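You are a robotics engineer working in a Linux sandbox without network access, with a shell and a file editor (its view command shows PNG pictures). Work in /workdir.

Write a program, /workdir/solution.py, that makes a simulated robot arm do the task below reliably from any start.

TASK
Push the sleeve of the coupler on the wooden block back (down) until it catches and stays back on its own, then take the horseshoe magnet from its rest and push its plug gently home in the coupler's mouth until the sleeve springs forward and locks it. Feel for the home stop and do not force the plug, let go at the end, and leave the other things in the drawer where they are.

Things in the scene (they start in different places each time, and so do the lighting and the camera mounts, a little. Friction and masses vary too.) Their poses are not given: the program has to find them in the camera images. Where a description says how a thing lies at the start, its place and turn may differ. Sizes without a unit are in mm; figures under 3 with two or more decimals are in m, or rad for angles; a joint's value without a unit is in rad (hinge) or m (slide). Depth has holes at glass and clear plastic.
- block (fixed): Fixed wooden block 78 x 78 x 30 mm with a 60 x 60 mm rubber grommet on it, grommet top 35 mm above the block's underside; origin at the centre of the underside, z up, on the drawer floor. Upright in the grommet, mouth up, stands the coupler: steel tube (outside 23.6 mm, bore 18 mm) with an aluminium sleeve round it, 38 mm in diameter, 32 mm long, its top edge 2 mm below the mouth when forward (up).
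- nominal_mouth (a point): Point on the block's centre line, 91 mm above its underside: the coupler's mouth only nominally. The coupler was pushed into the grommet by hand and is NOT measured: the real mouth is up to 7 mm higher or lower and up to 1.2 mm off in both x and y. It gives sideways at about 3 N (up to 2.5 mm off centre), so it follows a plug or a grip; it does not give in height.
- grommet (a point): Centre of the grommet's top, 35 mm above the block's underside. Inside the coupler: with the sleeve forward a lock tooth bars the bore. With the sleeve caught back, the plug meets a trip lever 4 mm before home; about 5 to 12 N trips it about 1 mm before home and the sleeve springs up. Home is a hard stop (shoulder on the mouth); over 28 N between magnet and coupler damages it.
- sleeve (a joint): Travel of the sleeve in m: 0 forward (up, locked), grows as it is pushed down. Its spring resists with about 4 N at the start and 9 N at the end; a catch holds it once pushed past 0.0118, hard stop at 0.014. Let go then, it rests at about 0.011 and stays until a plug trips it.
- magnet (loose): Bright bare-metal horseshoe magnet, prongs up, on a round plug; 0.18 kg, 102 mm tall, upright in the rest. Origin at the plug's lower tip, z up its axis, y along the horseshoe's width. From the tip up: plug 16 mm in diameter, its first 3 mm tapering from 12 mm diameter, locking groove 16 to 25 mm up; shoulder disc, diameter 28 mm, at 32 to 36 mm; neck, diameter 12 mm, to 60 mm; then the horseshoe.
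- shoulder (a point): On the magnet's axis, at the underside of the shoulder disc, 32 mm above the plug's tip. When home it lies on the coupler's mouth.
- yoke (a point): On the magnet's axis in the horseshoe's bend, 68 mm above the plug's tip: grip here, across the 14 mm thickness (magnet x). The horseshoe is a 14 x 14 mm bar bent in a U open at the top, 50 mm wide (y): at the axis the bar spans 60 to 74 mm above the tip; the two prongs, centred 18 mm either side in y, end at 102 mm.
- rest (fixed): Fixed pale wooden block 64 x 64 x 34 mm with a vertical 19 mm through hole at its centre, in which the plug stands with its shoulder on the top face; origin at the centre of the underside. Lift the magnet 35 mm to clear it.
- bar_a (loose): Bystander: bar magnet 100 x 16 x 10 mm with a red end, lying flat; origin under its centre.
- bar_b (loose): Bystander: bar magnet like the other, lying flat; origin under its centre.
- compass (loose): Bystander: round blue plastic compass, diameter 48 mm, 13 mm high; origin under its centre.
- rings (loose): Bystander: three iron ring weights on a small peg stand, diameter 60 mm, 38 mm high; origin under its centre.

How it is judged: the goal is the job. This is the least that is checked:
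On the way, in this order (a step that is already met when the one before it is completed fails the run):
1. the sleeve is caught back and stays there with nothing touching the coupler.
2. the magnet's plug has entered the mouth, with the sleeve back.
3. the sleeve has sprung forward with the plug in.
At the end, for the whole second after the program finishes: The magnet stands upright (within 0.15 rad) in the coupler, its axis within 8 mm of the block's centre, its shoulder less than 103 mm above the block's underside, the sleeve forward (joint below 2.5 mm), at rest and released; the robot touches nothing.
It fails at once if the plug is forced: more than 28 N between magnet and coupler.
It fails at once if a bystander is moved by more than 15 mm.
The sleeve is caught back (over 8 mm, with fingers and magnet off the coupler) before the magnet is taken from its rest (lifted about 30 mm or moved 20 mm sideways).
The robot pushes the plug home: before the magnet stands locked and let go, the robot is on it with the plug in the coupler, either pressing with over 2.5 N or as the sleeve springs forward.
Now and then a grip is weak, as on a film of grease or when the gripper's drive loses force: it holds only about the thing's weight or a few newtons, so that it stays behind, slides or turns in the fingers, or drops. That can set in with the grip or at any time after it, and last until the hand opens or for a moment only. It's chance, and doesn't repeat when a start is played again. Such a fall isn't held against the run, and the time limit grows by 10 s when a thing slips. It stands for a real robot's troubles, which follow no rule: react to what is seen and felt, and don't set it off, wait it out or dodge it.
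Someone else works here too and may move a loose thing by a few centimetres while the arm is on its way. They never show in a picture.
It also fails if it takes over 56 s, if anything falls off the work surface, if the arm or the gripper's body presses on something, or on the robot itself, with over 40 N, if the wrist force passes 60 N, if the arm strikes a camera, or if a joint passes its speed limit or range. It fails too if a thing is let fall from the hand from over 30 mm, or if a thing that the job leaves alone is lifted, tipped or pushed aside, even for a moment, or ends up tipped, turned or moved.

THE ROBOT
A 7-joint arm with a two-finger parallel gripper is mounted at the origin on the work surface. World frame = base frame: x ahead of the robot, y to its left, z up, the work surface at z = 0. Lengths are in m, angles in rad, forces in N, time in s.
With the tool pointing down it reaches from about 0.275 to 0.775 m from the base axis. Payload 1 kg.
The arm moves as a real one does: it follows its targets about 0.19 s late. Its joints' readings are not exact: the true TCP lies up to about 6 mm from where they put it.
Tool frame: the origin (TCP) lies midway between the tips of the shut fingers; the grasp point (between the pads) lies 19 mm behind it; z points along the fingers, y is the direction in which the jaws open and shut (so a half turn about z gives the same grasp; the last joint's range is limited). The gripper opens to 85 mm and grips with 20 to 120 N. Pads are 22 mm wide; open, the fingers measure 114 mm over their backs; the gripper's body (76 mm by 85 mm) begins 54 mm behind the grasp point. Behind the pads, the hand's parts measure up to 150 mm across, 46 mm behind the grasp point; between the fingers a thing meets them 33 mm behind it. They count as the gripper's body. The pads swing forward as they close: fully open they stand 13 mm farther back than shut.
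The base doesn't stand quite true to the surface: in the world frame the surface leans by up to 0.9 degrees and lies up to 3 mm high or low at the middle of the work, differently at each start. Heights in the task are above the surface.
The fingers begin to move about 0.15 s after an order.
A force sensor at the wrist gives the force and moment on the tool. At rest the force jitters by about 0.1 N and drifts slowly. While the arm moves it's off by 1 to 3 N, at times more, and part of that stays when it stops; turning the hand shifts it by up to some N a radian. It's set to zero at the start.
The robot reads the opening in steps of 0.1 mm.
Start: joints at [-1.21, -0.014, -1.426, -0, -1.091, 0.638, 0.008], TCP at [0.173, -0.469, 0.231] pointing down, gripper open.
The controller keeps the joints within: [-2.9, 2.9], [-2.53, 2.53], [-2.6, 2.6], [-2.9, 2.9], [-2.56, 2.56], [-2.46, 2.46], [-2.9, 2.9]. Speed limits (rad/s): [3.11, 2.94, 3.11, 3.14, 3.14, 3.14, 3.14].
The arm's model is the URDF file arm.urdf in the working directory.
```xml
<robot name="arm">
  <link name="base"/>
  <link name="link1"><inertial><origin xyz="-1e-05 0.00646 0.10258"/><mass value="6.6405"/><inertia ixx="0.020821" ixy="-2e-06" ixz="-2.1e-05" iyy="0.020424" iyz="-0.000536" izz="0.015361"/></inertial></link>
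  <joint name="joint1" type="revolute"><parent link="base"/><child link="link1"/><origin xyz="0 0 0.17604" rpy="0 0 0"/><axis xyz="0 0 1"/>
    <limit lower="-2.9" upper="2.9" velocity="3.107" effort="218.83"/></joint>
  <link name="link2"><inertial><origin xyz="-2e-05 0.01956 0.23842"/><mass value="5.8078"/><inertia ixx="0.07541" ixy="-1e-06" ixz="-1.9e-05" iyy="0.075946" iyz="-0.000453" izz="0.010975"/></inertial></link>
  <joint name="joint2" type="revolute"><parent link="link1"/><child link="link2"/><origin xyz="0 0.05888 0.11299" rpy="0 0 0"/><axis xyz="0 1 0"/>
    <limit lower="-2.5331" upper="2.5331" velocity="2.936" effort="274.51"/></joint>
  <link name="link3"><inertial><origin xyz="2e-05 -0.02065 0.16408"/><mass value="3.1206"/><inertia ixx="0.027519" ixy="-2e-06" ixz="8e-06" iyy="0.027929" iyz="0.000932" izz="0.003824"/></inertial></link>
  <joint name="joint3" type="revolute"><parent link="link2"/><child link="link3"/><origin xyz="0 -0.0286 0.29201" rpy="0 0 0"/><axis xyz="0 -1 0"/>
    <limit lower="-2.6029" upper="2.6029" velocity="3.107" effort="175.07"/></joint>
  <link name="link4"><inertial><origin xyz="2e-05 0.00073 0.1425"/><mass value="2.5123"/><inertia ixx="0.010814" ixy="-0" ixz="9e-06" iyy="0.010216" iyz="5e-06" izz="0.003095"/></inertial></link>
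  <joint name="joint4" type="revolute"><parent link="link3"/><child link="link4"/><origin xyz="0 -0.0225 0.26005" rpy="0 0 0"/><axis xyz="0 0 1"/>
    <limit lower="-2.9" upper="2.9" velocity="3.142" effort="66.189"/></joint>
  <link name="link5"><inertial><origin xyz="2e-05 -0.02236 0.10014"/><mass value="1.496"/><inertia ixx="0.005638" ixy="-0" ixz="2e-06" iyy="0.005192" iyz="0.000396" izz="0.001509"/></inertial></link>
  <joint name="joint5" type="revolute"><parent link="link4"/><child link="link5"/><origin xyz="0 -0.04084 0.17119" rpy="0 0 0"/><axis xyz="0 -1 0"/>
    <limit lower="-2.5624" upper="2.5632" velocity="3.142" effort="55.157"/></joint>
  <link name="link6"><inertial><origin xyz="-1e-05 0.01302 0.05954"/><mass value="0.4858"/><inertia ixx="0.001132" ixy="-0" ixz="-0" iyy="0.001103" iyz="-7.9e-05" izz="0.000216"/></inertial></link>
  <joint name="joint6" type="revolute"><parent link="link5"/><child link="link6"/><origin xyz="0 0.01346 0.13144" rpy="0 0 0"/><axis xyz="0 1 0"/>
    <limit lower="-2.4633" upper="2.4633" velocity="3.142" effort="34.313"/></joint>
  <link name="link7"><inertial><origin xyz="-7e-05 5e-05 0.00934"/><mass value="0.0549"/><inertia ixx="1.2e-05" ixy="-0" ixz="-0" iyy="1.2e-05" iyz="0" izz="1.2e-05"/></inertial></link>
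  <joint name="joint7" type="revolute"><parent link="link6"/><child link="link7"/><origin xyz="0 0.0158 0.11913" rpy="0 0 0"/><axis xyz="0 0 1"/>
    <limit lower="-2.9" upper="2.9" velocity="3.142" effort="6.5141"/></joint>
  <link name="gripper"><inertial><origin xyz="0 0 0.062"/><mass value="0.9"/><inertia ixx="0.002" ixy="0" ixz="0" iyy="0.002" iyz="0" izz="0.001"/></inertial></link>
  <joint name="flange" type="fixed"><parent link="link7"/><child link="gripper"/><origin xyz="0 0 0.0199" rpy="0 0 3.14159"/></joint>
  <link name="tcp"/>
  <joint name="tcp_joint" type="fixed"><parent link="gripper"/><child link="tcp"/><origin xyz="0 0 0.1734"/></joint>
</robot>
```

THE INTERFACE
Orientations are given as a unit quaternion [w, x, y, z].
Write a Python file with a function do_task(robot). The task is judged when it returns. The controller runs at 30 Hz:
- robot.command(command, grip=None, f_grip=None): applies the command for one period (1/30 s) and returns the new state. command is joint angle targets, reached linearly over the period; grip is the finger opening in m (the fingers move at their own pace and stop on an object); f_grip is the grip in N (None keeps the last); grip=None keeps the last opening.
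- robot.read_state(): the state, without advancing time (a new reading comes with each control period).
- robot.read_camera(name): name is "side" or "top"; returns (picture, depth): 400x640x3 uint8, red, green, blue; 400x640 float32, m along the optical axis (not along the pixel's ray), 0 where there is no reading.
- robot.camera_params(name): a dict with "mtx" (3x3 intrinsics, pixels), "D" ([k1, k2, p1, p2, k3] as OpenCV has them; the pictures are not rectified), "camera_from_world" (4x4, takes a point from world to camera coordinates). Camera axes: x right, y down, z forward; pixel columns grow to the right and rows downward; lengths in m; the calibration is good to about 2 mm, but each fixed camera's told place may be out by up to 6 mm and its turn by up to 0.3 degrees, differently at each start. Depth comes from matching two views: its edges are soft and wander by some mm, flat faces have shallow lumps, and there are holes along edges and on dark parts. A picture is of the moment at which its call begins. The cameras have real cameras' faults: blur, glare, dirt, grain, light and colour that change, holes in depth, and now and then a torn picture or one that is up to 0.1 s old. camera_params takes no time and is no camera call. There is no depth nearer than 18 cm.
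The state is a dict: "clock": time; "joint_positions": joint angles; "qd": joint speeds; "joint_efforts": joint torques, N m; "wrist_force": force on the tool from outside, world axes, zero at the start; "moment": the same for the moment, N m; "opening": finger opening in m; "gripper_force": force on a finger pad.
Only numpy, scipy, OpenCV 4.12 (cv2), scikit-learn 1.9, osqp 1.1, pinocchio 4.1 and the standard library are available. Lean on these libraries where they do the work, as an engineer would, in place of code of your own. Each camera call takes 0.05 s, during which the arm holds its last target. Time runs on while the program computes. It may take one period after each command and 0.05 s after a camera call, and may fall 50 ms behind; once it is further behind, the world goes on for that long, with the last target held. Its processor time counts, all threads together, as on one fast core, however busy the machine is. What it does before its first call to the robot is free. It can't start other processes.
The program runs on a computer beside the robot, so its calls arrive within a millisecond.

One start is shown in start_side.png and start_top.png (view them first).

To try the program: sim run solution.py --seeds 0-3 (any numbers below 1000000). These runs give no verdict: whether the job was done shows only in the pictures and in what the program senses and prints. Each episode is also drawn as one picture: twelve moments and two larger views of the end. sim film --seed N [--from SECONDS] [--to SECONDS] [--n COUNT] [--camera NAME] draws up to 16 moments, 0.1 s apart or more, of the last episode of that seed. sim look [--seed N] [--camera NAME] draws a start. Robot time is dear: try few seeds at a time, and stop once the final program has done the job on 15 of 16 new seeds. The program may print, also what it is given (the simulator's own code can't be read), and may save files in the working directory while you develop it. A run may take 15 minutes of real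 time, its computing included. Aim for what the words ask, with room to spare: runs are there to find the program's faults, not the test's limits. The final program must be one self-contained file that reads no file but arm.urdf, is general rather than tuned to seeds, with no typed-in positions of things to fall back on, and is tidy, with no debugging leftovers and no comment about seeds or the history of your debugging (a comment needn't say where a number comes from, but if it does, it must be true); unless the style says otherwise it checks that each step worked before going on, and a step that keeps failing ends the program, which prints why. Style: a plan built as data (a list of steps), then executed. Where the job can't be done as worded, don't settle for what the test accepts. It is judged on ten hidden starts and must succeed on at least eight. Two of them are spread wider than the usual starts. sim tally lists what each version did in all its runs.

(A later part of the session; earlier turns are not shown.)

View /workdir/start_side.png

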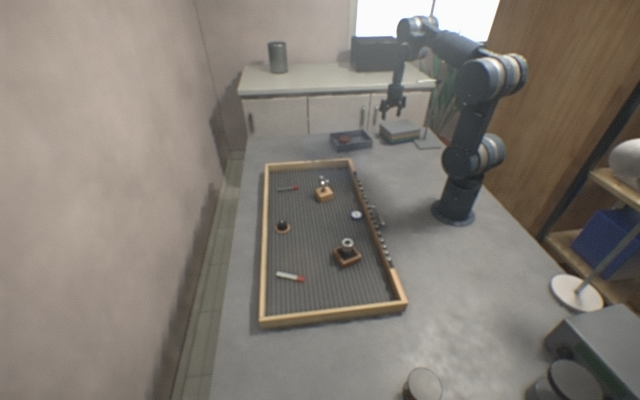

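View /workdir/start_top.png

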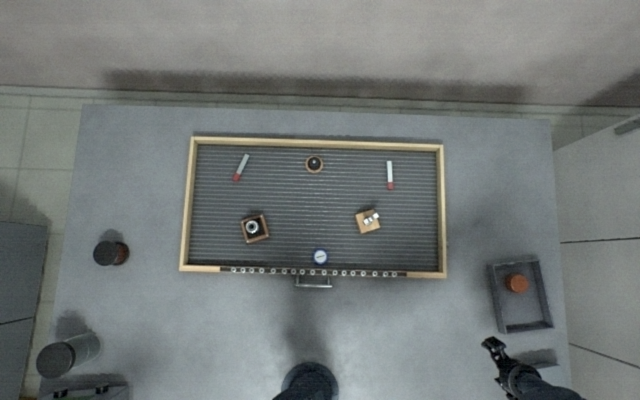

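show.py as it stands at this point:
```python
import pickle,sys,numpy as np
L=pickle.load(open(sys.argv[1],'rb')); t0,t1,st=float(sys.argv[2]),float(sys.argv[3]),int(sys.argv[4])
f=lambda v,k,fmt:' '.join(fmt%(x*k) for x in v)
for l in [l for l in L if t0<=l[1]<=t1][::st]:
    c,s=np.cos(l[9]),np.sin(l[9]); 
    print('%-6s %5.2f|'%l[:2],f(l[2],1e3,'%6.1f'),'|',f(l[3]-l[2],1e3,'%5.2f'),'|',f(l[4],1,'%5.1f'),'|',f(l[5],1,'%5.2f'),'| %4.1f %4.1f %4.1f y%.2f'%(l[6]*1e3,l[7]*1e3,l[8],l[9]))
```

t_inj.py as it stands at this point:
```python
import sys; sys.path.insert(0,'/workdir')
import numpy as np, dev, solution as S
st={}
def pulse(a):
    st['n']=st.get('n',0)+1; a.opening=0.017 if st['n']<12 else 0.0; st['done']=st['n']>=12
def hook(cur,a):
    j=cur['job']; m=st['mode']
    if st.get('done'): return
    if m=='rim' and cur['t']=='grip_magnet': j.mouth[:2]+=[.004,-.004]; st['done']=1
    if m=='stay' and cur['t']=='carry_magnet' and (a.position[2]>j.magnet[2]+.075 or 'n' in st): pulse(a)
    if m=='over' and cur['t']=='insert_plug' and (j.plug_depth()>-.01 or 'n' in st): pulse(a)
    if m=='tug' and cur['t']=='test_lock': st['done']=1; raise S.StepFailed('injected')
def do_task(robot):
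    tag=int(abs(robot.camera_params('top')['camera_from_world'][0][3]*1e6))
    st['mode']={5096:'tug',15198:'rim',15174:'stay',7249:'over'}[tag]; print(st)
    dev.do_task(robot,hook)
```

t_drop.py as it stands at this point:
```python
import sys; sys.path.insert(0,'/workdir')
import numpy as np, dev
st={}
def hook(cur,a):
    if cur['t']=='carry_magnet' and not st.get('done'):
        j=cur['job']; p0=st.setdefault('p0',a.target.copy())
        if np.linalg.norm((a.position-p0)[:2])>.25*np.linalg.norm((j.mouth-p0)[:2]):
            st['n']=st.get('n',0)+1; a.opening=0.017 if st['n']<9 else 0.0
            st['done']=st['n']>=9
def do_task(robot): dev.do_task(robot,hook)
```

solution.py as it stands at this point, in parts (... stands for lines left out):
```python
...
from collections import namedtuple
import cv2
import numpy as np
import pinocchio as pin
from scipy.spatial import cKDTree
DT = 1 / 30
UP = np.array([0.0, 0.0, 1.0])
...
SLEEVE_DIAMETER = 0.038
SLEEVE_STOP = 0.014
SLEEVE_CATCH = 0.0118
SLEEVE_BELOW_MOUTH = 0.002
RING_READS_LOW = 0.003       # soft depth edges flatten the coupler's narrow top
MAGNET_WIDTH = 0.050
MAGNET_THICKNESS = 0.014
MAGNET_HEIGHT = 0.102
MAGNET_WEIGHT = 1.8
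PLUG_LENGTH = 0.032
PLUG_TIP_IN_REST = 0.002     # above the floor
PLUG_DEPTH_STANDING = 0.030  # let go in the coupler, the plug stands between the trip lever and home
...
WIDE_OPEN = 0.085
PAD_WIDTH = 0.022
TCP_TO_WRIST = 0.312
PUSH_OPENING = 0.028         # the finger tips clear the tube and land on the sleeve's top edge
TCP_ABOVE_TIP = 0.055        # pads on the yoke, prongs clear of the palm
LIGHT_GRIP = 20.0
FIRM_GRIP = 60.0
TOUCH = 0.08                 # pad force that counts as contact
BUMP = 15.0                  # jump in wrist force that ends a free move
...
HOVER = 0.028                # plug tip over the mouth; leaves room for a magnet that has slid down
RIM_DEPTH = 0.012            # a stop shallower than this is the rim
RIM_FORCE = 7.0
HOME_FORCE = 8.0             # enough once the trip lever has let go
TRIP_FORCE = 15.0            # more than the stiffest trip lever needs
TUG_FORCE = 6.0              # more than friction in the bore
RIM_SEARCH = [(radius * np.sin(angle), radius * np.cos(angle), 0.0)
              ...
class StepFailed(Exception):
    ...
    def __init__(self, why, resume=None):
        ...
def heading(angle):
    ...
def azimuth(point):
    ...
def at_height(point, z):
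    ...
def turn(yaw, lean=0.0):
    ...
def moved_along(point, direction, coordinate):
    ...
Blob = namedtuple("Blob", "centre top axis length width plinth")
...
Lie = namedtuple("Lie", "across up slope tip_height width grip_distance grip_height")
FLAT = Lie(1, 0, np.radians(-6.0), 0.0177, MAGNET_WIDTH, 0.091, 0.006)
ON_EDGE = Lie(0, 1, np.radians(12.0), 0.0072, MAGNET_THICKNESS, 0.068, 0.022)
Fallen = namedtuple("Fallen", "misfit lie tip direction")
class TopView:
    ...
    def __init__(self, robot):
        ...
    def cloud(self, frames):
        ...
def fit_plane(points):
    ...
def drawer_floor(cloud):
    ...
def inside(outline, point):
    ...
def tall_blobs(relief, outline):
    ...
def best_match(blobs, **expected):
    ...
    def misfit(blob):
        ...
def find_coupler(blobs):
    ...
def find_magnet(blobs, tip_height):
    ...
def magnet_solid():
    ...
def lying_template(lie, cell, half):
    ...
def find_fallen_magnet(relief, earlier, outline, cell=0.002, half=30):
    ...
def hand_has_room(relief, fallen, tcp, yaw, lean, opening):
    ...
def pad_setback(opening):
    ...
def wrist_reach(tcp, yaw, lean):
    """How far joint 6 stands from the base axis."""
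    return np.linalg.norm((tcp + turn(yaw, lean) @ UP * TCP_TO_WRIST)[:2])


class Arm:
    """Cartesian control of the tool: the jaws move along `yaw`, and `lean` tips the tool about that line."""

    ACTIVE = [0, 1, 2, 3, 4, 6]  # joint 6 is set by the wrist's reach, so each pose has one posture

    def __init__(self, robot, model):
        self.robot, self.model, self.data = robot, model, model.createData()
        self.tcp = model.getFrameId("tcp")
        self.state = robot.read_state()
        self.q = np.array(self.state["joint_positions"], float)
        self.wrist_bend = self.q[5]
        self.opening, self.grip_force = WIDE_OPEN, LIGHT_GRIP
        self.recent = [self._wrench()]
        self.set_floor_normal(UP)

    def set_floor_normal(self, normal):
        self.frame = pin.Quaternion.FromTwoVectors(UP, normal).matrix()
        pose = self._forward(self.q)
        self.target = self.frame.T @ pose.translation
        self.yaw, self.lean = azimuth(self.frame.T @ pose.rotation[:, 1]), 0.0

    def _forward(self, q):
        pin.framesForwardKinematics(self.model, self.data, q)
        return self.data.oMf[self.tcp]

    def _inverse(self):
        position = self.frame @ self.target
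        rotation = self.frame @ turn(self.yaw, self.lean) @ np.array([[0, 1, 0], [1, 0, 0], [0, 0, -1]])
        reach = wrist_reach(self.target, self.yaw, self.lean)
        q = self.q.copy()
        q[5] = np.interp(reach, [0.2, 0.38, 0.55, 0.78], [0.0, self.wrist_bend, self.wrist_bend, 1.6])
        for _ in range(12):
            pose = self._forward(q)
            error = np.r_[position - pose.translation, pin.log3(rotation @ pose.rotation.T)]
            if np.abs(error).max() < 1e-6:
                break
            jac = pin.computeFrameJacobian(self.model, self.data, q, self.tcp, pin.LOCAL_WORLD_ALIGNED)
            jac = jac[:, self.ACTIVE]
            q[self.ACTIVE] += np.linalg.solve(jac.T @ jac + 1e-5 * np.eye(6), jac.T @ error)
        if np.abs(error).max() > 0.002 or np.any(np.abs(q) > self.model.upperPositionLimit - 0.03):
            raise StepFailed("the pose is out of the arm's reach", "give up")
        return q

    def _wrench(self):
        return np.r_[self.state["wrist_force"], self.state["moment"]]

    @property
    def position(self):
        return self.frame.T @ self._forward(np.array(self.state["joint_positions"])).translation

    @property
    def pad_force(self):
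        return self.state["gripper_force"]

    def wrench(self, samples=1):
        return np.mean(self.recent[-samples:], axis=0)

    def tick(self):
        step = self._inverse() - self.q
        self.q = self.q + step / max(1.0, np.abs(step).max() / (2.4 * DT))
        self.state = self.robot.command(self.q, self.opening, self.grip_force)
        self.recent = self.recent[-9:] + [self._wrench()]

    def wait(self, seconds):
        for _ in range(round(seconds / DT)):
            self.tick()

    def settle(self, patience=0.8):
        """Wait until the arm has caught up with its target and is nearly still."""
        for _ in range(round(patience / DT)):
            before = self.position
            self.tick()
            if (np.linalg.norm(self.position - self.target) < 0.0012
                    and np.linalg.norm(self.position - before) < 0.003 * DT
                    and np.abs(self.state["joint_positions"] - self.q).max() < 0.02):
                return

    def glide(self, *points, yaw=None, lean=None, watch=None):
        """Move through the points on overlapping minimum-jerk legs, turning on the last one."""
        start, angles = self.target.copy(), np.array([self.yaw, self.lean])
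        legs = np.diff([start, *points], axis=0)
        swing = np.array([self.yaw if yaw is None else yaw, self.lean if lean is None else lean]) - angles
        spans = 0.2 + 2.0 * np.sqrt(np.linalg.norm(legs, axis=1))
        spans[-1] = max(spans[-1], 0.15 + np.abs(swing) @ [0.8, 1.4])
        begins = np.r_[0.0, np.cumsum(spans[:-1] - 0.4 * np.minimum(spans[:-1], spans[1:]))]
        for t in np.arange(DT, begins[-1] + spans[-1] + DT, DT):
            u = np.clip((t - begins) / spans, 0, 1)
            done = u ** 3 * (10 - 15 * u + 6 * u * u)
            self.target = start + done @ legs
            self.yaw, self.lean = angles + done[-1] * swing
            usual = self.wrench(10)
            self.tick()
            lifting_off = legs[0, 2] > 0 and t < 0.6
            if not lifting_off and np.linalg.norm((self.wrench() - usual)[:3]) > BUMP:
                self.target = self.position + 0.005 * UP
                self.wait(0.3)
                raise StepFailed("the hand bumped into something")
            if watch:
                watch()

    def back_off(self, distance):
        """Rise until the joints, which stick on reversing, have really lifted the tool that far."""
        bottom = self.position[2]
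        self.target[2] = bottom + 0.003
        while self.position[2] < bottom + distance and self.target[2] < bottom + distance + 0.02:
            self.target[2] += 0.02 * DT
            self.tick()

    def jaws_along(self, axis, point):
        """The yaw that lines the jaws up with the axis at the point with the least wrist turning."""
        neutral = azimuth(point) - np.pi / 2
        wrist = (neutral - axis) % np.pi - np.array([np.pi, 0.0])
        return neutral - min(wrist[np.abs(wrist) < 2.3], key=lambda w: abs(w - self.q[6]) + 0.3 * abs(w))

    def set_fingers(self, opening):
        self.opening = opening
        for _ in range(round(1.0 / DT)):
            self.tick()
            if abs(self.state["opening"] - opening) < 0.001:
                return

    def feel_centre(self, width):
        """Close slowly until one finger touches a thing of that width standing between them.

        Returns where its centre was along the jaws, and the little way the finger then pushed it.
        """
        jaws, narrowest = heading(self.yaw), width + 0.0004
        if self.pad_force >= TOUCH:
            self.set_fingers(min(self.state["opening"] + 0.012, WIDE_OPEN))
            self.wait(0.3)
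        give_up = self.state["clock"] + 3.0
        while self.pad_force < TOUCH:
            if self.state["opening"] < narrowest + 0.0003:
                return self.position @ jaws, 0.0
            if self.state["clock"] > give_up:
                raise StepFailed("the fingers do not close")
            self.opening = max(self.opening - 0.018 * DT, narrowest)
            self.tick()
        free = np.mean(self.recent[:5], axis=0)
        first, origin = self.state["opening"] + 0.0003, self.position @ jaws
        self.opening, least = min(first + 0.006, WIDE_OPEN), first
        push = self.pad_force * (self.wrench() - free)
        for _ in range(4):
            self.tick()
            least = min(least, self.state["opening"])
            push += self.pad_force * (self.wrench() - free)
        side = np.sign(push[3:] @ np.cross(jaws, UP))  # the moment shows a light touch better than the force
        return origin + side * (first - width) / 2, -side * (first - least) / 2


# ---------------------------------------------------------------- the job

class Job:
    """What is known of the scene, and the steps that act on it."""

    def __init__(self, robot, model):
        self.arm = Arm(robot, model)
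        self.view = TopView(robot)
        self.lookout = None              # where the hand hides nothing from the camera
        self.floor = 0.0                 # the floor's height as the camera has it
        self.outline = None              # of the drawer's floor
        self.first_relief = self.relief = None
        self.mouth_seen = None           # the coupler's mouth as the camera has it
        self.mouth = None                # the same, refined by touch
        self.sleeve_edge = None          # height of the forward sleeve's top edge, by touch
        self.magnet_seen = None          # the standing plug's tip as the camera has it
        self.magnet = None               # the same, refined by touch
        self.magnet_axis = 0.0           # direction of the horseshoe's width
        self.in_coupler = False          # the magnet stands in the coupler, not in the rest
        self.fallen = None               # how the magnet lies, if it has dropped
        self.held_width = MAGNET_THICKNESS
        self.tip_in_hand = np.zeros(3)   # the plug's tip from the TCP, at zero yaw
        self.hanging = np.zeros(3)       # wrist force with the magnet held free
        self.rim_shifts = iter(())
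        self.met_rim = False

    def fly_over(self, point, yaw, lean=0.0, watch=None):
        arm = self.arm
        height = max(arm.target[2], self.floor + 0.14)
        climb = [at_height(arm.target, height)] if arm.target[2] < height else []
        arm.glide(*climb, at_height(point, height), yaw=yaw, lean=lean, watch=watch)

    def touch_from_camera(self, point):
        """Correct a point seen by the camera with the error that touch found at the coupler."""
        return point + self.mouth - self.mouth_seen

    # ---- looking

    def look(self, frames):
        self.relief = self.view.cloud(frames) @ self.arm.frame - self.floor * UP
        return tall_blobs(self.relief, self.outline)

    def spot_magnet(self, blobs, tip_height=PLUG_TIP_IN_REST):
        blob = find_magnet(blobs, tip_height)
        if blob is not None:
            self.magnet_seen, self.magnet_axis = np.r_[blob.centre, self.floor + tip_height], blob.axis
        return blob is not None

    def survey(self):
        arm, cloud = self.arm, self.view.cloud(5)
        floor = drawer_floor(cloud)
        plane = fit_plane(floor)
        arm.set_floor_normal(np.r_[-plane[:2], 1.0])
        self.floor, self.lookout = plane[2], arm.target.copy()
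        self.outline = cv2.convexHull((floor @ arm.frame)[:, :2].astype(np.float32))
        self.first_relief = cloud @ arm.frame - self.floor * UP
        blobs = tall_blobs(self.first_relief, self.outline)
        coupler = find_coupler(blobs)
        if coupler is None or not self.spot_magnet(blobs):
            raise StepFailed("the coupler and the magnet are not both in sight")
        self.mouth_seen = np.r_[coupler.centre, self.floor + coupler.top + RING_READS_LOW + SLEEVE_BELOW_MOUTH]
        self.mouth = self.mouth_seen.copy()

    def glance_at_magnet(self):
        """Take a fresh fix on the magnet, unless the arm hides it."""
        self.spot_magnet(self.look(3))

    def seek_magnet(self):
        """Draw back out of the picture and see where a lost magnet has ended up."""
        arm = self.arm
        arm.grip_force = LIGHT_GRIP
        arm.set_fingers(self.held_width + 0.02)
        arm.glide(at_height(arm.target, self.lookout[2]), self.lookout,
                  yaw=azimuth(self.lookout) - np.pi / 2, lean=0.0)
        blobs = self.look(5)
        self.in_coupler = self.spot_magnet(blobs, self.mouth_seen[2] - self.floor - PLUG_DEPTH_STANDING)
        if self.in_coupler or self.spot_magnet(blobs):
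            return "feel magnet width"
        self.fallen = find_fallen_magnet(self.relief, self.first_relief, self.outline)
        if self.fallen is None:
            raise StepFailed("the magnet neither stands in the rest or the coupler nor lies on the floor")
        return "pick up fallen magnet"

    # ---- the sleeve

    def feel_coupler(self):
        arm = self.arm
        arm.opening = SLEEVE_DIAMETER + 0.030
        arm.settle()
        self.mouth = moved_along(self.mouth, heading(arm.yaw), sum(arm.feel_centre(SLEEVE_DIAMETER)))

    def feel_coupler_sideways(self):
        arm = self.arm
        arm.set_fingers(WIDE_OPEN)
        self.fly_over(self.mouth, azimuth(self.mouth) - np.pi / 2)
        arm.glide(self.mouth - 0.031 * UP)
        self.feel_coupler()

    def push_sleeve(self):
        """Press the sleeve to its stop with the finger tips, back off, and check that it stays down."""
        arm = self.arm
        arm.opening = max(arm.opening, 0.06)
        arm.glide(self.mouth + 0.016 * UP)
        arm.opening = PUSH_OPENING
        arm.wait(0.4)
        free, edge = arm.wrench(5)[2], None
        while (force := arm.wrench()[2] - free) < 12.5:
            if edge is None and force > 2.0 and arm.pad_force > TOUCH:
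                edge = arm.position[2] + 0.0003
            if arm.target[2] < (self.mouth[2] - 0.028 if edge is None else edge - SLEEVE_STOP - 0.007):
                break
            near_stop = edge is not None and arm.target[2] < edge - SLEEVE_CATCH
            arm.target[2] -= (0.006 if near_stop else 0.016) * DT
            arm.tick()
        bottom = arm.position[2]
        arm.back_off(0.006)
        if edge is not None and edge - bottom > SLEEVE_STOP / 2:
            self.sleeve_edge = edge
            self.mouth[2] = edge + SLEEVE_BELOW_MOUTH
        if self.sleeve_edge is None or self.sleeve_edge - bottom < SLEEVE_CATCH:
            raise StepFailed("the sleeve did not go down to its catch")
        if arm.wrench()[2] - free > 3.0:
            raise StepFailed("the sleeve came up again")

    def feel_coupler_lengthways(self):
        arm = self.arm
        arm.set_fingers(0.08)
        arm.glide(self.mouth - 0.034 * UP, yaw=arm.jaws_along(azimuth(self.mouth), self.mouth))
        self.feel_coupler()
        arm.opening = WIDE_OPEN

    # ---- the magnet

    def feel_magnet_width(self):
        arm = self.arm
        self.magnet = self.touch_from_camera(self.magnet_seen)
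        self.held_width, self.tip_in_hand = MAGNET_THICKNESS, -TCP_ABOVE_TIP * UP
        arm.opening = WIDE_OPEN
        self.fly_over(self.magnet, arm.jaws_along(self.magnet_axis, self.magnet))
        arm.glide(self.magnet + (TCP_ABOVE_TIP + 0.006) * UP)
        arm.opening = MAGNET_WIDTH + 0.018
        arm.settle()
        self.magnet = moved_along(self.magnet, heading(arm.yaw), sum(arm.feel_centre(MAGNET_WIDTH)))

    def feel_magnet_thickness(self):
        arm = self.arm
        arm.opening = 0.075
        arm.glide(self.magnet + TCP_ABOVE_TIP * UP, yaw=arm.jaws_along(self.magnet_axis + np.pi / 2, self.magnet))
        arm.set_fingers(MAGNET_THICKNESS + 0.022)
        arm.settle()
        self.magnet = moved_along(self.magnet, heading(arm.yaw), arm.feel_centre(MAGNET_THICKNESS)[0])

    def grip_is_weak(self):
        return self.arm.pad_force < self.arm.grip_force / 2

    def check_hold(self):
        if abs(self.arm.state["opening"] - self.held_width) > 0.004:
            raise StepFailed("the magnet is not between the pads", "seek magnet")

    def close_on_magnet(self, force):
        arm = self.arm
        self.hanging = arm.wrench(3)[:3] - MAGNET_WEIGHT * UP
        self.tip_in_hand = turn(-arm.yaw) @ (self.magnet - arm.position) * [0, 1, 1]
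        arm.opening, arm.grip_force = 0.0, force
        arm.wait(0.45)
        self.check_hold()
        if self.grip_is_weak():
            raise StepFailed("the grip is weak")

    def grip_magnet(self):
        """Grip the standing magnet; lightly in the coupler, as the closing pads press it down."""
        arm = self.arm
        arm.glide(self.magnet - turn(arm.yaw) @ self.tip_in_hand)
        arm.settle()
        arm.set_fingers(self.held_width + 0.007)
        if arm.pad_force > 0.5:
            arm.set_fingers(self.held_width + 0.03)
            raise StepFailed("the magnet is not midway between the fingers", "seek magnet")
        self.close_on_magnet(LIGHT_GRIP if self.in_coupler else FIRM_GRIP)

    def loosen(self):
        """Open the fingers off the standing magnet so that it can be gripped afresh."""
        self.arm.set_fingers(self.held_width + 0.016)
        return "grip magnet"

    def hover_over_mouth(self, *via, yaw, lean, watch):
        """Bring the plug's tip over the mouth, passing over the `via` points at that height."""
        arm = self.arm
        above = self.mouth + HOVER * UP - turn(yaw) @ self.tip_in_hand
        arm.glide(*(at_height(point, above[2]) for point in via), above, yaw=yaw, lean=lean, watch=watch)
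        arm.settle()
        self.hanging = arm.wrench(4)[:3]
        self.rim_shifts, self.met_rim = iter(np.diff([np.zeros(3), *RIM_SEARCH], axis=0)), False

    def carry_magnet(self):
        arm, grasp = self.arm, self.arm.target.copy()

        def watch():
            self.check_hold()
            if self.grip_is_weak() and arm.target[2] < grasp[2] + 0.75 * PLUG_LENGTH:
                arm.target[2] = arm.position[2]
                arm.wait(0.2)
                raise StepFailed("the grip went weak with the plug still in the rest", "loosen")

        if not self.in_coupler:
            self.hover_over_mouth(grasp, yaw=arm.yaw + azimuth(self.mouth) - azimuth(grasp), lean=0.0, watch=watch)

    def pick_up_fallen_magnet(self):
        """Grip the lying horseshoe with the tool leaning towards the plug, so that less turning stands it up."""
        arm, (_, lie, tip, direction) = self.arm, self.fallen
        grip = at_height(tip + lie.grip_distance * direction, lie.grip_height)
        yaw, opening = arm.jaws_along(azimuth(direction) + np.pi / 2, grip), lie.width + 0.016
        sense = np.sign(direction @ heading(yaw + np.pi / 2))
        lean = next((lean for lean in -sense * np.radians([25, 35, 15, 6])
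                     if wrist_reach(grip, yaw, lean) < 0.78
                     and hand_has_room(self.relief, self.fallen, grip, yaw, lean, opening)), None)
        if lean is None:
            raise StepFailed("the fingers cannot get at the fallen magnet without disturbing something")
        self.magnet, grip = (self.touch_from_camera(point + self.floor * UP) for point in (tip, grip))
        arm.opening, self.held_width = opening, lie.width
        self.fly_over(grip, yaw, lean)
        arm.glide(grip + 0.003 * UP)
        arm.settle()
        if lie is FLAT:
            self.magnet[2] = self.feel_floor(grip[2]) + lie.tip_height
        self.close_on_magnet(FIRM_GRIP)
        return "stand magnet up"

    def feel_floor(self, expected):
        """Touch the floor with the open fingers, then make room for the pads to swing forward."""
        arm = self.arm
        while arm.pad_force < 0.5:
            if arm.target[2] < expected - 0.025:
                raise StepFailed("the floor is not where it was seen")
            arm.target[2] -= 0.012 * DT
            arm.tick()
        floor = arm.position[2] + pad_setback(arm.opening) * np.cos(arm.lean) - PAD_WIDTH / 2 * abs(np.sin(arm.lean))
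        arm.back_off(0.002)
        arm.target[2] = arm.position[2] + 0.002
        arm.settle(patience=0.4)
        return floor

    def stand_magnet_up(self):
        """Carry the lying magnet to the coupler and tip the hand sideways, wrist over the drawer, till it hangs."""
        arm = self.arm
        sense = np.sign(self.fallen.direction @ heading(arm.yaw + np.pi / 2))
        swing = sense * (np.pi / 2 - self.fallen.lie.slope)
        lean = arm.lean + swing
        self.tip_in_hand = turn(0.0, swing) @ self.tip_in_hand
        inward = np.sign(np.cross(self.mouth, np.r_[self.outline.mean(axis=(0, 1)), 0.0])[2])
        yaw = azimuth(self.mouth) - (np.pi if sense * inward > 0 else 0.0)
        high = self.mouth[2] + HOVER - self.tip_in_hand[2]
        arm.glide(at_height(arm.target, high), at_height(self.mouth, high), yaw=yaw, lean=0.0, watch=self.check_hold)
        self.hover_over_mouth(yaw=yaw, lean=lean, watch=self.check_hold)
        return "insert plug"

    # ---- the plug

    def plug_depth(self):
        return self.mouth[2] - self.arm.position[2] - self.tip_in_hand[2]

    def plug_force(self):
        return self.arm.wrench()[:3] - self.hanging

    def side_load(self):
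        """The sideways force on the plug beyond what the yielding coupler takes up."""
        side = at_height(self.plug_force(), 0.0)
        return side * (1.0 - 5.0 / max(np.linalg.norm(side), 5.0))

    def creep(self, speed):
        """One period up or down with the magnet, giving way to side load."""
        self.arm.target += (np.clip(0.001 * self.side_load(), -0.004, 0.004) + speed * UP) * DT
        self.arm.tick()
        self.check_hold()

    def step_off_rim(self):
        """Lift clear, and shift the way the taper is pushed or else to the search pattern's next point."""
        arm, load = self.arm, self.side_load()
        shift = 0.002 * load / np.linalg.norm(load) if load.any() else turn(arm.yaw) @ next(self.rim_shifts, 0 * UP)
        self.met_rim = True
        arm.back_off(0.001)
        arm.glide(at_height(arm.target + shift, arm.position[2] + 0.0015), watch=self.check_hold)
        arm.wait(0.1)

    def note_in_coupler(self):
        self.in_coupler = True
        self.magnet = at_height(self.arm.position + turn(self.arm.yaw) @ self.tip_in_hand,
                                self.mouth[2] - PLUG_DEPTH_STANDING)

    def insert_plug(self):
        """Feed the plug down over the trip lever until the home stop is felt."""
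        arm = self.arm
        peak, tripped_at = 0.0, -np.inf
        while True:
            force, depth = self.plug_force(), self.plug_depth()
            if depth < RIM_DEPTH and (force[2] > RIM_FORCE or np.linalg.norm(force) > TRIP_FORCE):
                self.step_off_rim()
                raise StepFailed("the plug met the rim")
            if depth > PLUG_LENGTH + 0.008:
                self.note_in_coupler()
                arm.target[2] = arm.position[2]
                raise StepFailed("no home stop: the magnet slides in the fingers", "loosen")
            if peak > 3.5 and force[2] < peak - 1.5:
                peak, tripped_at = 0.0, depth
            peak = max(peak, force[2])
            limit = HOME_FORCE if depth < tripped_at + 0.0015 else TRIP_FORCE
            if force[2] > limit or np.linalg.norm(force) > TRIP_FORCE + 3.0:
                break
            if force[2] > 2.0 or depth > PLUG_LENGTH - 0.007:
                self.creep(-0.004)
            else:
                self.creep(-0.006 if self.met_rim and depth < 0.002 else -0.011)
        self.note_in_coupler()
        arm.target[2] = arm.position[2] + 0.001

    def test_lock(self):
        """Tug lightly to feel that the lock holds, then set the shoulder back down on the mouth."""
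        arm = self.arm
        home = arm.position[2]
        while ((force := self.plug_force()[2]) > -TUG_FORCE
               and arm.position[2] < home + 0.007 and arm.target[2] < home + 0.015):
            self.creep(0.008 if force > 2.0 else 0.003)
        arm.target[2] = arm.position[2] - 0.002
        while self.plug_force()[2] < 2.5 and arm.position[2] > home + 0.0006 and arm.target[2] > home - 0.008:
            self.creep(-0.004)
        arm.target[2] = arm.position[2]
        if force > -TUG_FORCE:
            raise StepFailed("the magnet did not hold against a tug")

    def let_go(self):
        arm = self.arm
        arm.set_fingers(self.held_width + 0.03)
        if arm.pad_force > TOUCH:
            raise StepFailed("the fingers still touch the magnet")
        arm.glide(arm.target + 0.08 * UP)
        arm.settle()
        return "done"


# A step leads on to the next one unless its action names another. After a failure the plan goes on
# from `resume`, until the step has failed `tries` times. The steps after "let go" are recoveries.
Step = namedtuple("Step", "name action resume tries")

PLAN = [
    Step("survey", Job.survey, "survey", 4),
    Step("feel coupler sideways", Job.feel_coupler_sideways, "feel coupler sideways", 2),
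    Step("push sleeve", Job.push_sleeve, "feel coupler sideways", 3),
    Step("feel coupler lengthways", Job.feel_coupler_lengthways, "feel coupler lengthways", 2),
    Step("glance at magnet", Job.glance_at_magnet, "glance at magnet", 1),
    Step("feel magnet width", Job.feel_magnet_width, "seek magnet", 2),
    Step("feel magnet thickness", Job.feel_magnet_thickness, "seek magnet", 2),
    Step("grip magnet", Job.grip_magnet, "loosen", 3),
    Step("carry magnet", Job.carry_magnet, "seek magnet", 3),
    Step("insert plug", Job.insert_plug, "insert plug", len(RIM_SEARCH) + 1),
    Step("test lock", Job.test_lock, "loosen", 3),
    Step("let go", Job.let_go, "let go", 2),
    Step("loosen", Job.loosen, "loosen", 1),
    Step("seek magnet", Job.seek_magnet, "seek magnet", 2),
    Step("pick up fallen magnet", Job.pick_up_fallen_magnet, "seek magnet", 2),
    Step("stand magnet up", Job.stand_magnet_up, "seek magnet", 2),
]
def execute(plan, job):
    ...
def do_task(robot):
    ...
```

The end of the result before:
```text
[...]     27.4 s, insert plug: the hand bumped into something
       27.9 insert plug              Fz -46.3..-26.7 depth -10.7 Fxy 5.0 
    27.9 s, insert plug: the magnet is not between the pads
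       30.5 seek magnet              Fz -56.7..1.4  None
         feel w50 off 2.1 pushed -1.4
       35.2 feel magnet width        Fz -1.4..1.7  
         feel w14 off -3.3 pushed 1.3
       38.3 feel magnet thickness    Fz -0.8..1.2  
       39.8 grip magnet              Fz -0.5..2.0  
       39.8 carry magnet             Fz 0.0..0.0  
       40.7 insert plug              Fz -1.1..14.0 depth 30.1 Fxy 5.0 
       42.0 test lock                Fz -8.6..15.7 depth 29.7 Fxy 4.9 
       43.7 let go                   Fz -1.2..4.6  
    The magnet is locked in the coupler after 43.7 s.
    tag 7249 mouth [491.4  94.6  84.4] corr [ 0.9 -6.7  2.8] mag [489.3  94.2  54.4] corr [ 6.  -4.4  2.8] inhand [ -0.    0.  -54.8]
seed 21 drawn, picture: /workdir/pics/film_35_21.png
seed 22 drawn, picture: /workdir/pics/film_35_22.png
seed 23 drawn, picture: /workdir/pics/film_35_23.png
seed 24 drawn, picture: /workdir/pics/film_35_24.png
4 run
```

```bash
cd /workdir; python3 show.py data/log_7249.pkl 25.8 28.4 2
```

```text
insert 25.80|  491.3   94.7  149.8 | -0.02  0.03  1.89 |  -0.2  -0.3  -1.7 | -0.01  0.02  0.01 |  0.0 12.7 60.6 y-2.37
insert 25.87|  491.3   94.7  149.1 | -0.01  0.03  1.91 |  -0.2  -0.3  -1.6 | -0.01  0.02  0.01 |  0.0 12.7 60.6 y-2.37
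insert 25.93|  491.3   94.7  148.3 | -0.01  0.02  1.94 |  -0.2  -0.3  -1.5 | -0.00  0.02  0.01 |  0.0 12.7 60.6 y-2.37
insert 26.00|  491.3   94.7  147.6 | -0.00  0.03  1.98 |  -0.3   0.0  -1.7 | -0.01  0.03  0.02 |  0.0 12.7 60.6 y-2.37
insert 26.07|  491.3   94.7  146.9 |  0.01  0.03  2.02 |  -0.2  -0.3  -1.6 | -0.01  0.02  0.01 | 17.0 12.7 60.6 y-2.37
insert 26.13|  491.3   94.7  146.1 |  0.02  0.03  2.06 |  -0.0  -0.3  -1.7 | -0.01  0.02  0.01 | 17.0 12.7 60.6 y-2.37
insert 26.20|  491.3   94.7  145.4 |  0.02  0.03  2.09 |  -0.4  -0.6  -0.4 | -0.02  0.05  0.01 | 17.0 14.2  1.3 y-2.37
insert 26.27|  491.3   94.7  145.1 |  0.23  0.07  1.82 |  -0.1  -0.3   0.3 | -0.02  0.01  0.01 | 17.0 17.0  0.0 y-2.37
insert 26.33|  491.3   94.7  144.9 |  0.27  0.09  1.54 |  -0.1  -0.3   0.1 | -0.01  0.01  0.01 | 17.0 17.0  0.0 y-2.37
insert 26.40|  491.3   94.7  144.6 |  0.21  0.07  1.32 |   0.1  -0.4  -0.2 | -0.02  0.01  0.00 | 17.0 17.0  0.0 y-2.37
insert 26.47|  491.3   94.7  144.3 |  0.10  0.05  1.04 |  -0.0  -0.5  -0.3 | -0.03  0.02  0.01 |  0.0 17.0  0.0 y-2.37
insert 26.53|  491.3   94.7  144.1 |  0.06  0.04  0.80 |  -0.4  -0.2   0.1 | -0.02  0.01  0.01 |  0.0 17.0  0.0 y-2.37
insert 26.60|  491.3   94.7  143.8 |  0.15 -0.02  0.77 |   0.7  -0.3   4.3 | -0.08 -0.23 -0.00 |  0.0 11.5 40.6 y-2.37
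insert 26.67|  491.3   94.7  143.5 |  0.59 -0.13  1.04 |   0.3  -0.2   2.8 | -0.01 -0.11  0.00 |  0.0 10.0 58.2 y-2.37
insert 26.73|  491.3   94.7  143.3 |  0.72 -0.11  1.20 |   1.2  -0.5   4.9 | -0.05 -0.21  0.01 |  0.0 10.0 58.3 y-2.37
insert 26.80|  491.3   94.7  148.8 |  0.88 -0.09 -4.44 |   1.5  -0.7   6.3 | -0.09 -0.32  0.00 |  0.0 10.0 58.4 y-2.37
insert 26.87|  491.3   94.7  150.1 |  0.87 -0.09 -5.78 |   1.5  -0.6   6.0 | -0.07 -0.30  0.01 |  0.0 10.0 58.4 y-2.37
insert 26.93|  491.3   94.7  151.5 |  0.35 -0.18 -6.99 |   2.1  -0.4   6.1 |  0.03 -0.47 -0.00 |  0.0 10.0 58.5 y-2.37
insert 27.00|  491.3   94.7  152.8 | -0.88 -0.38 -7.69 |   0.4   0.6  -1.4 |  0.14 -0.18  0.01 |  0.0 10.0 58.2 y-2.37
insert 27.07|  491.3   94.7  153.4 | -1.85 -0.50 -7.14 |   1.3   1.4  -4.7 |  0.32 -0.33  0.02 |  0.0 10.0 58.1 y-2.37
insert 27.13|  491.7   94.3  152.7 | -2.21 -0.05 -4.68 |   1.8   2.2 -15.6 |  0.50 -0.25  0.02 |  0.0 10.0 57.9 y-2.37
insert 27.20|  489.5   94.2  153.0 | -0.57 -0.09 -4.35 |   2.1   2.7 -24.1 |  0.69 -0.32  0.02 |  0.0  9.9 57.8 y-2.37
insert 27.27|  489.5   94.2  153.0 | -0.81 -0.12 -4.33 |   2.5   2.8 -22.3 |  0.68 -0.41  0.03 |  0.0  9.9 57.9 y-2.37
insert 27.33|  489.5   94.2  153.0 | -0.93 -0.15 -4.34 |   2.7   3.0 -21.5 |  0.68 -0.46  0.01 |  0.0  9.9 58.0 y-2.37
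insert 27.40|  489.5   94.2  153.0 | -1.01 -0.16 -4.34 |   2.8   2.8 -20.8 |  0.68 -0.51  0.02 |  0.0  9.9 58.0 y-2.37
insert 27.47|  489.5   94.2  152.4 | -1.20 -0.20 -3.55 |   2.8   3.0 -26.7 |  0.78 -0.46  0.03 |  0.0  9.9 57.7 y-2.37
insert 27.53|  489.5   94.2  153.7 | -1.43 -0.22 -4.54 |   3.0   3.0 -32.3 |  0.78 -0.41  0.03 |  0.0  9.9 57.5 y-2.37
insert 27.60|  489.5   94.2  155.1 | -1.56 -0.26 -5.75 |   3.2   3.2 -32.5 |  0.78 -0.44  0.03 |  0.0  9.9 57.6 y-2.37
insert 27.67|  489.5   94.2  156.4 | -1.98 -0.33 -7.10 |   3.3   3.2 -30.7 |  0.77 -0.49  0.03 |  0.0  9.9 57.7 y-2.37
insert 27.73|  489.5   94.2  157.7 | -2.68 -0.45 -8.39 |   3.5   3.2 -32.0 |  0.81 -0.49  0.04 |  0.0  9.9 57.6 y-2.37
insert 27.80|  489.5   94.2  159.1 | -3.49 -0.59 -9.38 |   3.4   3.5 -39.1 |  0.83 -0.45  0.03 |  0.0  9.7 57.4 y-2.37
insert 27.87|  489.5   94.2  159.7 | -4.33 -0.78 -9.57 |   3.2   3.4 -46.3 |  0.86 -0.43  0.02 |  0.0  9.7 57.2 y-2.37
seek_m 27.93|  489.5   94.2  159.7 | -5.01 -0.88 -9.14 |   4.9   3.1 -53.9 |  0.88 -0.67  0.03 | 34.0  9.7 56.1 y-2.37
seek_m 28.00|  489.5   94.2  159.7 | -5.39 -0.95 -8.87 |   5.1   3.7 -56.7 |  1.00 -0.79  0.03 | 34.0  9.7 55.7 y-2.37
seek_m 28.07|  489.5   94.2  159.7 | -4.64 -0.85 -7.43 |   0.2  -0.2   1.4 | -0.01 -0.05  0.01 | 34.0 15.6  0.0 y-2.37
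seek_m 28.13|  489.5   94.2  159.7 | -1.60 -0.22 -2.96 |  -0.8  -0.6  -0.4 | -0.02  0.02  0.01 | 34.0 25.5  0.0 y-2.37
seek_m 28.20|  489.5   94.2  159.7 |  0.82  0.28  0.83 |   0.6  -0.2   0.7 | -0.01 -0.03  0.00 | 34.0 33.6  0.0 y-2.37
seek_m 28.27|  489.5   94.2  160.1 |  1.37  0.39  1.53 |  -0.4  -0.4  -0.6 | -0.03  0.02  0.01 | 34.0 34.0  0.0 y-2.37
seek_m 28.33|  489.5   94.2  162.9 |  1.41  0.40 -1.06 |  -0.2  -0.3  -0.4 | -0.03  0.00  0.01 | 34.0 34.0  0.0 y-2.37
seek_m 28.40|  489.5   94.2  168.9 |  1.34  0.39 -7.09 |   0.3  -0.2  -0.4 | -0.04 -0.03  0.00 | 34.0 34.0  0.0 y-2.37
```

```bash
cd /workdir; python3 - <<'E'
s=open('/workdir/solution.py').read()
def rep(a,b):
    global s
    assert s.count(a)==1,a
    s=s.replace(a,b)
rep('''            lifting_off = legs[0, 2] > 0 and t < 0.6
            if not lifting_off and np.linalg.norm((self.wrench() - usual)[:3]) > BUMP:
                self.target = self.position + 0.005 * UP
''','''            jolt = (self.wrench() - usual)[:3]
            unloading = legs[0, 2] > 0 and t < 0.6  # contact forces fall away as a lift begins
            if not unloading and np.linalg.norm(jolt) > BUMP:
                self.target = self.position + 0.004 * jolt / np.linalg.norm(jolt)
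''')
rep('def back_off(self, distance):','def back_off(self, distance, watch=None):')
rep('''            self.target[2] += 0.02 * DT
            self.tick()
''','''            self.target[2] += 0.02 * DT
            self.tick()
            if watch:
                watch()
''')
rep('''        if abs(self.arm.state["opening"] - self.held_width) > 0.004:
            raise StepFailed("the magnet is not between the pads", "seek magnet")
''','''        """The pads sink a little into a firm grip; any narrower and they have lost the magnet's faces."""
        if not -0.0025 < self.arm.state["opening"] - self.held_width < 0.004:
            raise StepFailed("the magnet is not between the pads", "seek magnet")

    def check_free_to_lift(self):
        self.check_hold()
        if self.plug_force()[2] < -4.0:
            raise StepFailed("the magnet is held down: it must have slid into the coupler", "seek magnet")
''')
rep('''        arm.back_off(0.001)
        arm.glide(at_height(arm.target + shift, arm.position[2] + 0.0015), watch=self.check_hold)
''','''        arm.back_off(0.001, watch=self.check_free_to_lift)
        arm.glide(at_height(arm.target + shift, arm.position[2] + 0.0015), watch=self.check_free_to_lift)
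''')
rep('''        arm.grip_force = LIGHT_GRIP
        arm.set_fingers(self.held_width + 0.02)
''','''        arm.target[2], arm.grip_force = arm.position[2], LIGHT_GRIP
        arm.set_fingers(self.held_width + 0.02)
''')
rep('''    # ---- the magnet
''','''    def refeel_coupler(self):
        """The finger tips may have missed the sleeve: measure it both ways before pushing again."""
        self.feel_coupler_lengthways()
        return "feel coupler sideways"

    # ---- the magnet
''')
rep('Job.push_sleeve, "feel coupler sideways", 3)','Job.push_sleeve, "refeel coupler", 3)')
rep('''    Step("loosen",''','''    Step("refeel coupler", Job.refeel_coupler, "refeel coupler", 2),
    Step("loosen",''')
open('/workdir/solution.py','w').write(s)
s=open('/workdir/t_inj.py').read()
s=s.replace("    if m=='tug'","    if m=='push' and cur['t']=='push_sleeve': j.mouth[:2]+=.004*S.heading(a.yaw)[:2]; a.target[:2]=a.target[:2]; st['arm']=1; st['done']=1\n    if m=='tug'")
s=s.replace("5096:'tug'","5096:'push'").replace("def hook(cur,a):\n    j=cur['job']; m=st['mode']\n","def hook(cur,a):\n    j=cur['job']; m=st['mode']\n    if m=='push' and cur['t']=='push_sleeve' and st.get('k',0)<70:\n        st['k']=st.get('k',0)+1\n        if st['k']==25: a.target[:2]+=.004*S.heading(a.yaw)[:2]\n        return\n    if m=='push': return\n")
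open('/workdir/t_inj.py','w').write(s)
E
sed -i 's/>.25\*np/>.1*np/' t_drop.py
sim run t_inj.py --seeds 21,24 | grep -v "feel w"; sim run t_drop.py --seeds 25-27 | grep -v "feel w" | cut -c1-150
```

```text
seed 21: ran (49.73 s)
  peaks (forces smoothed over 0.04 s; joint_speed as a share of its limit): {'wrist_N': 15.49, 'joint_speed': 0.61}
  printed:
    {'mode': 'push'}
        0.0 survey                   Fz 0.0..0.0  
        5.1 feel coupler sideways    Fz -1.8..2.8  
        8.4 push sleeve              Fz -1.2..13.2  
    8.4 s, push sleeve: the sleeve did not go down to its catch
       12.5 refeel coupler           Fz -0.9..3.7  
       18.1 feel coupler sideways    Fz -1.7..2.6  
       23.0 push sleeve              Fz -1.1..15.2  
       27.4 feel coupler lengthways  Fz -0.7..3.6  
       27.4 glance at magnet         Fz 0.0..0.0  
       32.4 feel magnet width        Fz -1.6..1.7  
       35.3 feel magnet thickness    Fz -0.6..2.7  
       36.8 grip magnet              Fz -0.2..7.2  
       39.3 carry magnet             Fz -4.5..2.4  
       45.2 insert plug              Fz -2.2..6.9 depth 29.5 Fxy 1.4 
       47.0 test lock                Fz -10.2..9.7 depth 29.0 Fxy 4.0 
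       48.4 let go                   Fz -1.3..0.8  
    The magnet is locked in the coupler after 48.4 s.
    tag 5096 mouth [ 608.9 -190.6   98.8] corr [-3.6 -1.4 -6.5] mag [ 609.  -190.6   68.8] corr [  10.5 -359.7   47.7] inhand [ -0.    0.2 -54.9]
seed 24: ran (44.42 s)
  peaks (forces smoothed over 0.04 s; joint_speed as a share of its limit): {'wrist_N': 15.46, 'joint_speed': 0.61}
  printed:
    {'mode': 'over'}
        0.0 survey                   Fz 0.0..0.0  
        4.9 feel coupler sideways    Fz -1.6..2.5  
        8.9 push sleeve              Fz -1.6..13.5  
       13.2 feel coupler lengthways  Fz -1.1..3.4  
       13.2 glance at magnet         Fz 0.0..0.0  
       17.8 feel magnet width        Fz -1.6..1.6  
       21.1 feel magnet thickness    Fz -0.7..0.7  
       22.0 grip magnet              Fz -0.5..12.1  
       24.2 carry magnet             Fz -5.7..11.6  
       26.6 insert plug              Fz -2.7..4.3 depth -5.2 Fxy 1.0 
    26.6 s, insert plug: the magnet is not between the pads
       29.3 seek magnet              Fz -1.2..4.1  None
       34.1 feel magnet width        Fz -1.6..2.7  
       37.4 feel magnet thickness    Fz -1.0..0.6  
       39.1 grip magnet              Fz -0.3..1.5  
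       39.1 carry magnet             Fz 0.0..0.0  
       40.0 insert plug              Fz -1.3..13.8 depth 30.1 Fxy 4.3 
       41.4 test lock                Fz -9.6..16.0 depth 29.6 Fxy 4.6 
       43.1 let go                   Fz -1.3..3.0  
    The magnet is locked in the coupler after 43.1 s.
    tag 7249 mouth [491.4  94.6  84.4] corr [ 0.9 -6.7  2.8] mag [489.9  96.3  54.4] corr [ 3.5 -4.9  2.8] inhand [ -0.    0.  -54.8]
seed 21 drawn, picture: /workdir/pics/film_37_21.png
seed 24 drawn, picture: /workdir/pics/film_37_24.png
2 run
seed 25: ran (28.71 s, 0.47 s of it while the program computed)
  peaks (forces smoothed over 0.04 s; joint_speed as a share of its limit): {'wrist_N': 13.04, 'joint_speed': 0.61}
  printed:
        0.0 survey                   Fz 0.0..0.0  
        4.8 feel coupler sideways    Fz -1.0..3.0  
        8.8 push sleeve              Fz -0.7..13.7  
       13.1 feel coupler lengthways  Fz -0.2..5.2  
       13.1 glance at magnet         Fz 0.0..0.0  
       18.1 feel magnet width        Fz -1.3..1.9  
       21.3 feel magnet thickness    Fz -0.6..1.1  
       22.3 grip magnet              Fz 0.0..12.4  
       23.8 carry magnet             Fz -4.2..11.8  
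    23.8 s, carry magnet: the magnet is not between the pads
       26.0 seek magnet              Fz -1.2..1.6  Fallen(misfit=np.float32(0.059178095), lie=Lie(across=1, up=0, slope=np.float64(-0.1047197551196597
       26.0 pick up fallen magnet    Fz 0.0..0.0  
    26.0 s, pick up fallen magnet: the fingers cannot get at the fallen magnet without disturbing something
       26.9 seek magnet              Fz 0.2..0.5  Fallen(misfit=np.float32(0.045463137), lie=Lie(across=1, up=0, slope=np.float64(-0.10471975511965978
       26.9 pick up fallen magnet    Fz 0.0..0.0  
    26.9 s, pick up fallen magnet: the fingers cannot get at the fallen magnet without disturbing something
    Giving up at 'pick up fallen magnet': the fingers cannot get at the fallen magnet without disturbing something.
    tag 8445 mouth [ 515.1 -316.5  106.9] corr [1.9 3.4 4.2] mag [496.7  17.1  13.3] corr [2.  3.1 4.2] inhand [ -0.    0.1 -55. ]
seed 26: ran (29.87 s, 0.43 s of it while the program computed)
  peaks (forces smoothed over 0.04 s; joint_speed as a share of its limit): {'wrist_N': 14.64, 'joint_speed': 0.61}
  printed:
        0.0 survey                   Fz 0.0..0.0  
        5.0 feel coupler sideways    Fz -1.5..3.0  
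        9.3 push sleeve              Fz -1.3..14.2  
       13.3 feel coupler lengthways  Fz -1.1..3.1  
       13.3 glance at magnet         Fz 0.0..0.0  
       18.2 feel magnet width        Fz -2.2..1.2  
       21.4 feel magnet thickness    Fz -1.1..0.3  
       22.9 grip magnet              Fz -0.9..5.4  
       24.4 carry magnet             Fz -5.1..1.3  
    24.4 s, carry magnet: the magnet is not between the pads
       27.2 seek magnet              Fz -1.7..1.3  Fallen(misfit=np.float32(0.047972426), lie=Lie(across=1, up=0, slope=np.float64(-0.1047197551196597
       27.2 pick up fallen magnet    Fz 0.0..0.0  
    27.2 s, pick up fallen magnet: the fingers cannot get at the fallen magnet without disturbing something
       28.1 seek magnet              Fz -0.5..0.1  Fallen(misfit=np.float32(0.052890252), lie=Lie(across=1, up=0, slope=np.float64(-0.1047197551196597
       28.1 pick up fallen magnet    Fz 0.0..0.0  
    28.1 s, pick up fallen magnet: the fingers cannot get at the fallen magnet without disturbing something
    Giving up at 'pick up fallen magnet': the fingers cannot get at the fallen magnet without disturbing something.
    tag 5650 mouth [ 465.5 -157.4   95.7] corr [3.4 1.  0.5] mag [500.4 190.9   6.8] corr [1.  1.1 0.5] inhand [  0.   -0.2 -54.9]
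seed 27: ran (30.22 s, 0.52 s of it while the program computed)
  peaks (forces smoothed over 0.04 s; joint_speed as a share of its limit): {'wrist_N': 14.14, 'joint_speed': 0.73}
  printed:
        0.0 survey                   Fz 0.0..0.0  
        5.2 feel coupler sideways    Fz -1.3..3.9  
        9.4 push sleeve              Fz -1.2..13.7  
       13.1 feel coupler lengthways  Fz -0.5..3.9  
       13.1 glance at magnet         Fz 0.0..0.0  
       17.5 feel magnet width        Fz -1.6..2.1  
       20.6 feel magnet thickness    Fz -0.7..0.8  
       22.0 grip magnet              Fz -1.7..5.5  
    22.0 s, grip magnet: the grip is weak
       22.3 loosen                   Fz -1.6..0.0  
       23.3 grip magnet              Fz -0.5..11.5  
       24.8 carry magnet             Fz -4.3..11.3  
    24.8 s, carry magnet: the magnet is not between the pads
       27.5 seek magnet              Fz -1.3..1.4  Fallen(misfit=np.float32(0.052133746), lie=Lie(across=1, up=0, slope=np.float64(-0.1047197551196597
       27.5 pick up fallen magnet    Fz 0.0..0.0  
    27.5 s, pick up fallen magnet: the fingers cannot get at the fallen magnet without disturbing something
       28.4 seek magnet              Fz -0.3..0.1  Fallen(misfit=np.float32(0.058729045), lie=Lie(across=1, up=0, slope=np.float64(-0.1047197551196597
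       28.4 pick up fallen magnet    Fz 0.0..0.0  
    28.4 s, pick up fallen magnet: the fingers cannot get at the fallen magnet without disturbing something
    Giving up at 'pick up fallen magnet': the fingers cannot get at the fallen magnet without disturbing something.
    tag 5687 mouth [539.4 208.3  98.7] corr [-6.7  2.4  1.7] mag [ 514.4 -162.4    4.5] corr [-3.8  3.4  1.7] inhand [  0.   -0.2 -55.2]
seed 25 drawn, picture: /workdir/pics/film_40_25.png
seed 26 drawn, picture: /workdir/pics/film_40_26.png
seed 27 drawn, picture: /workdir/pics/film_40_27.png
3 run
```

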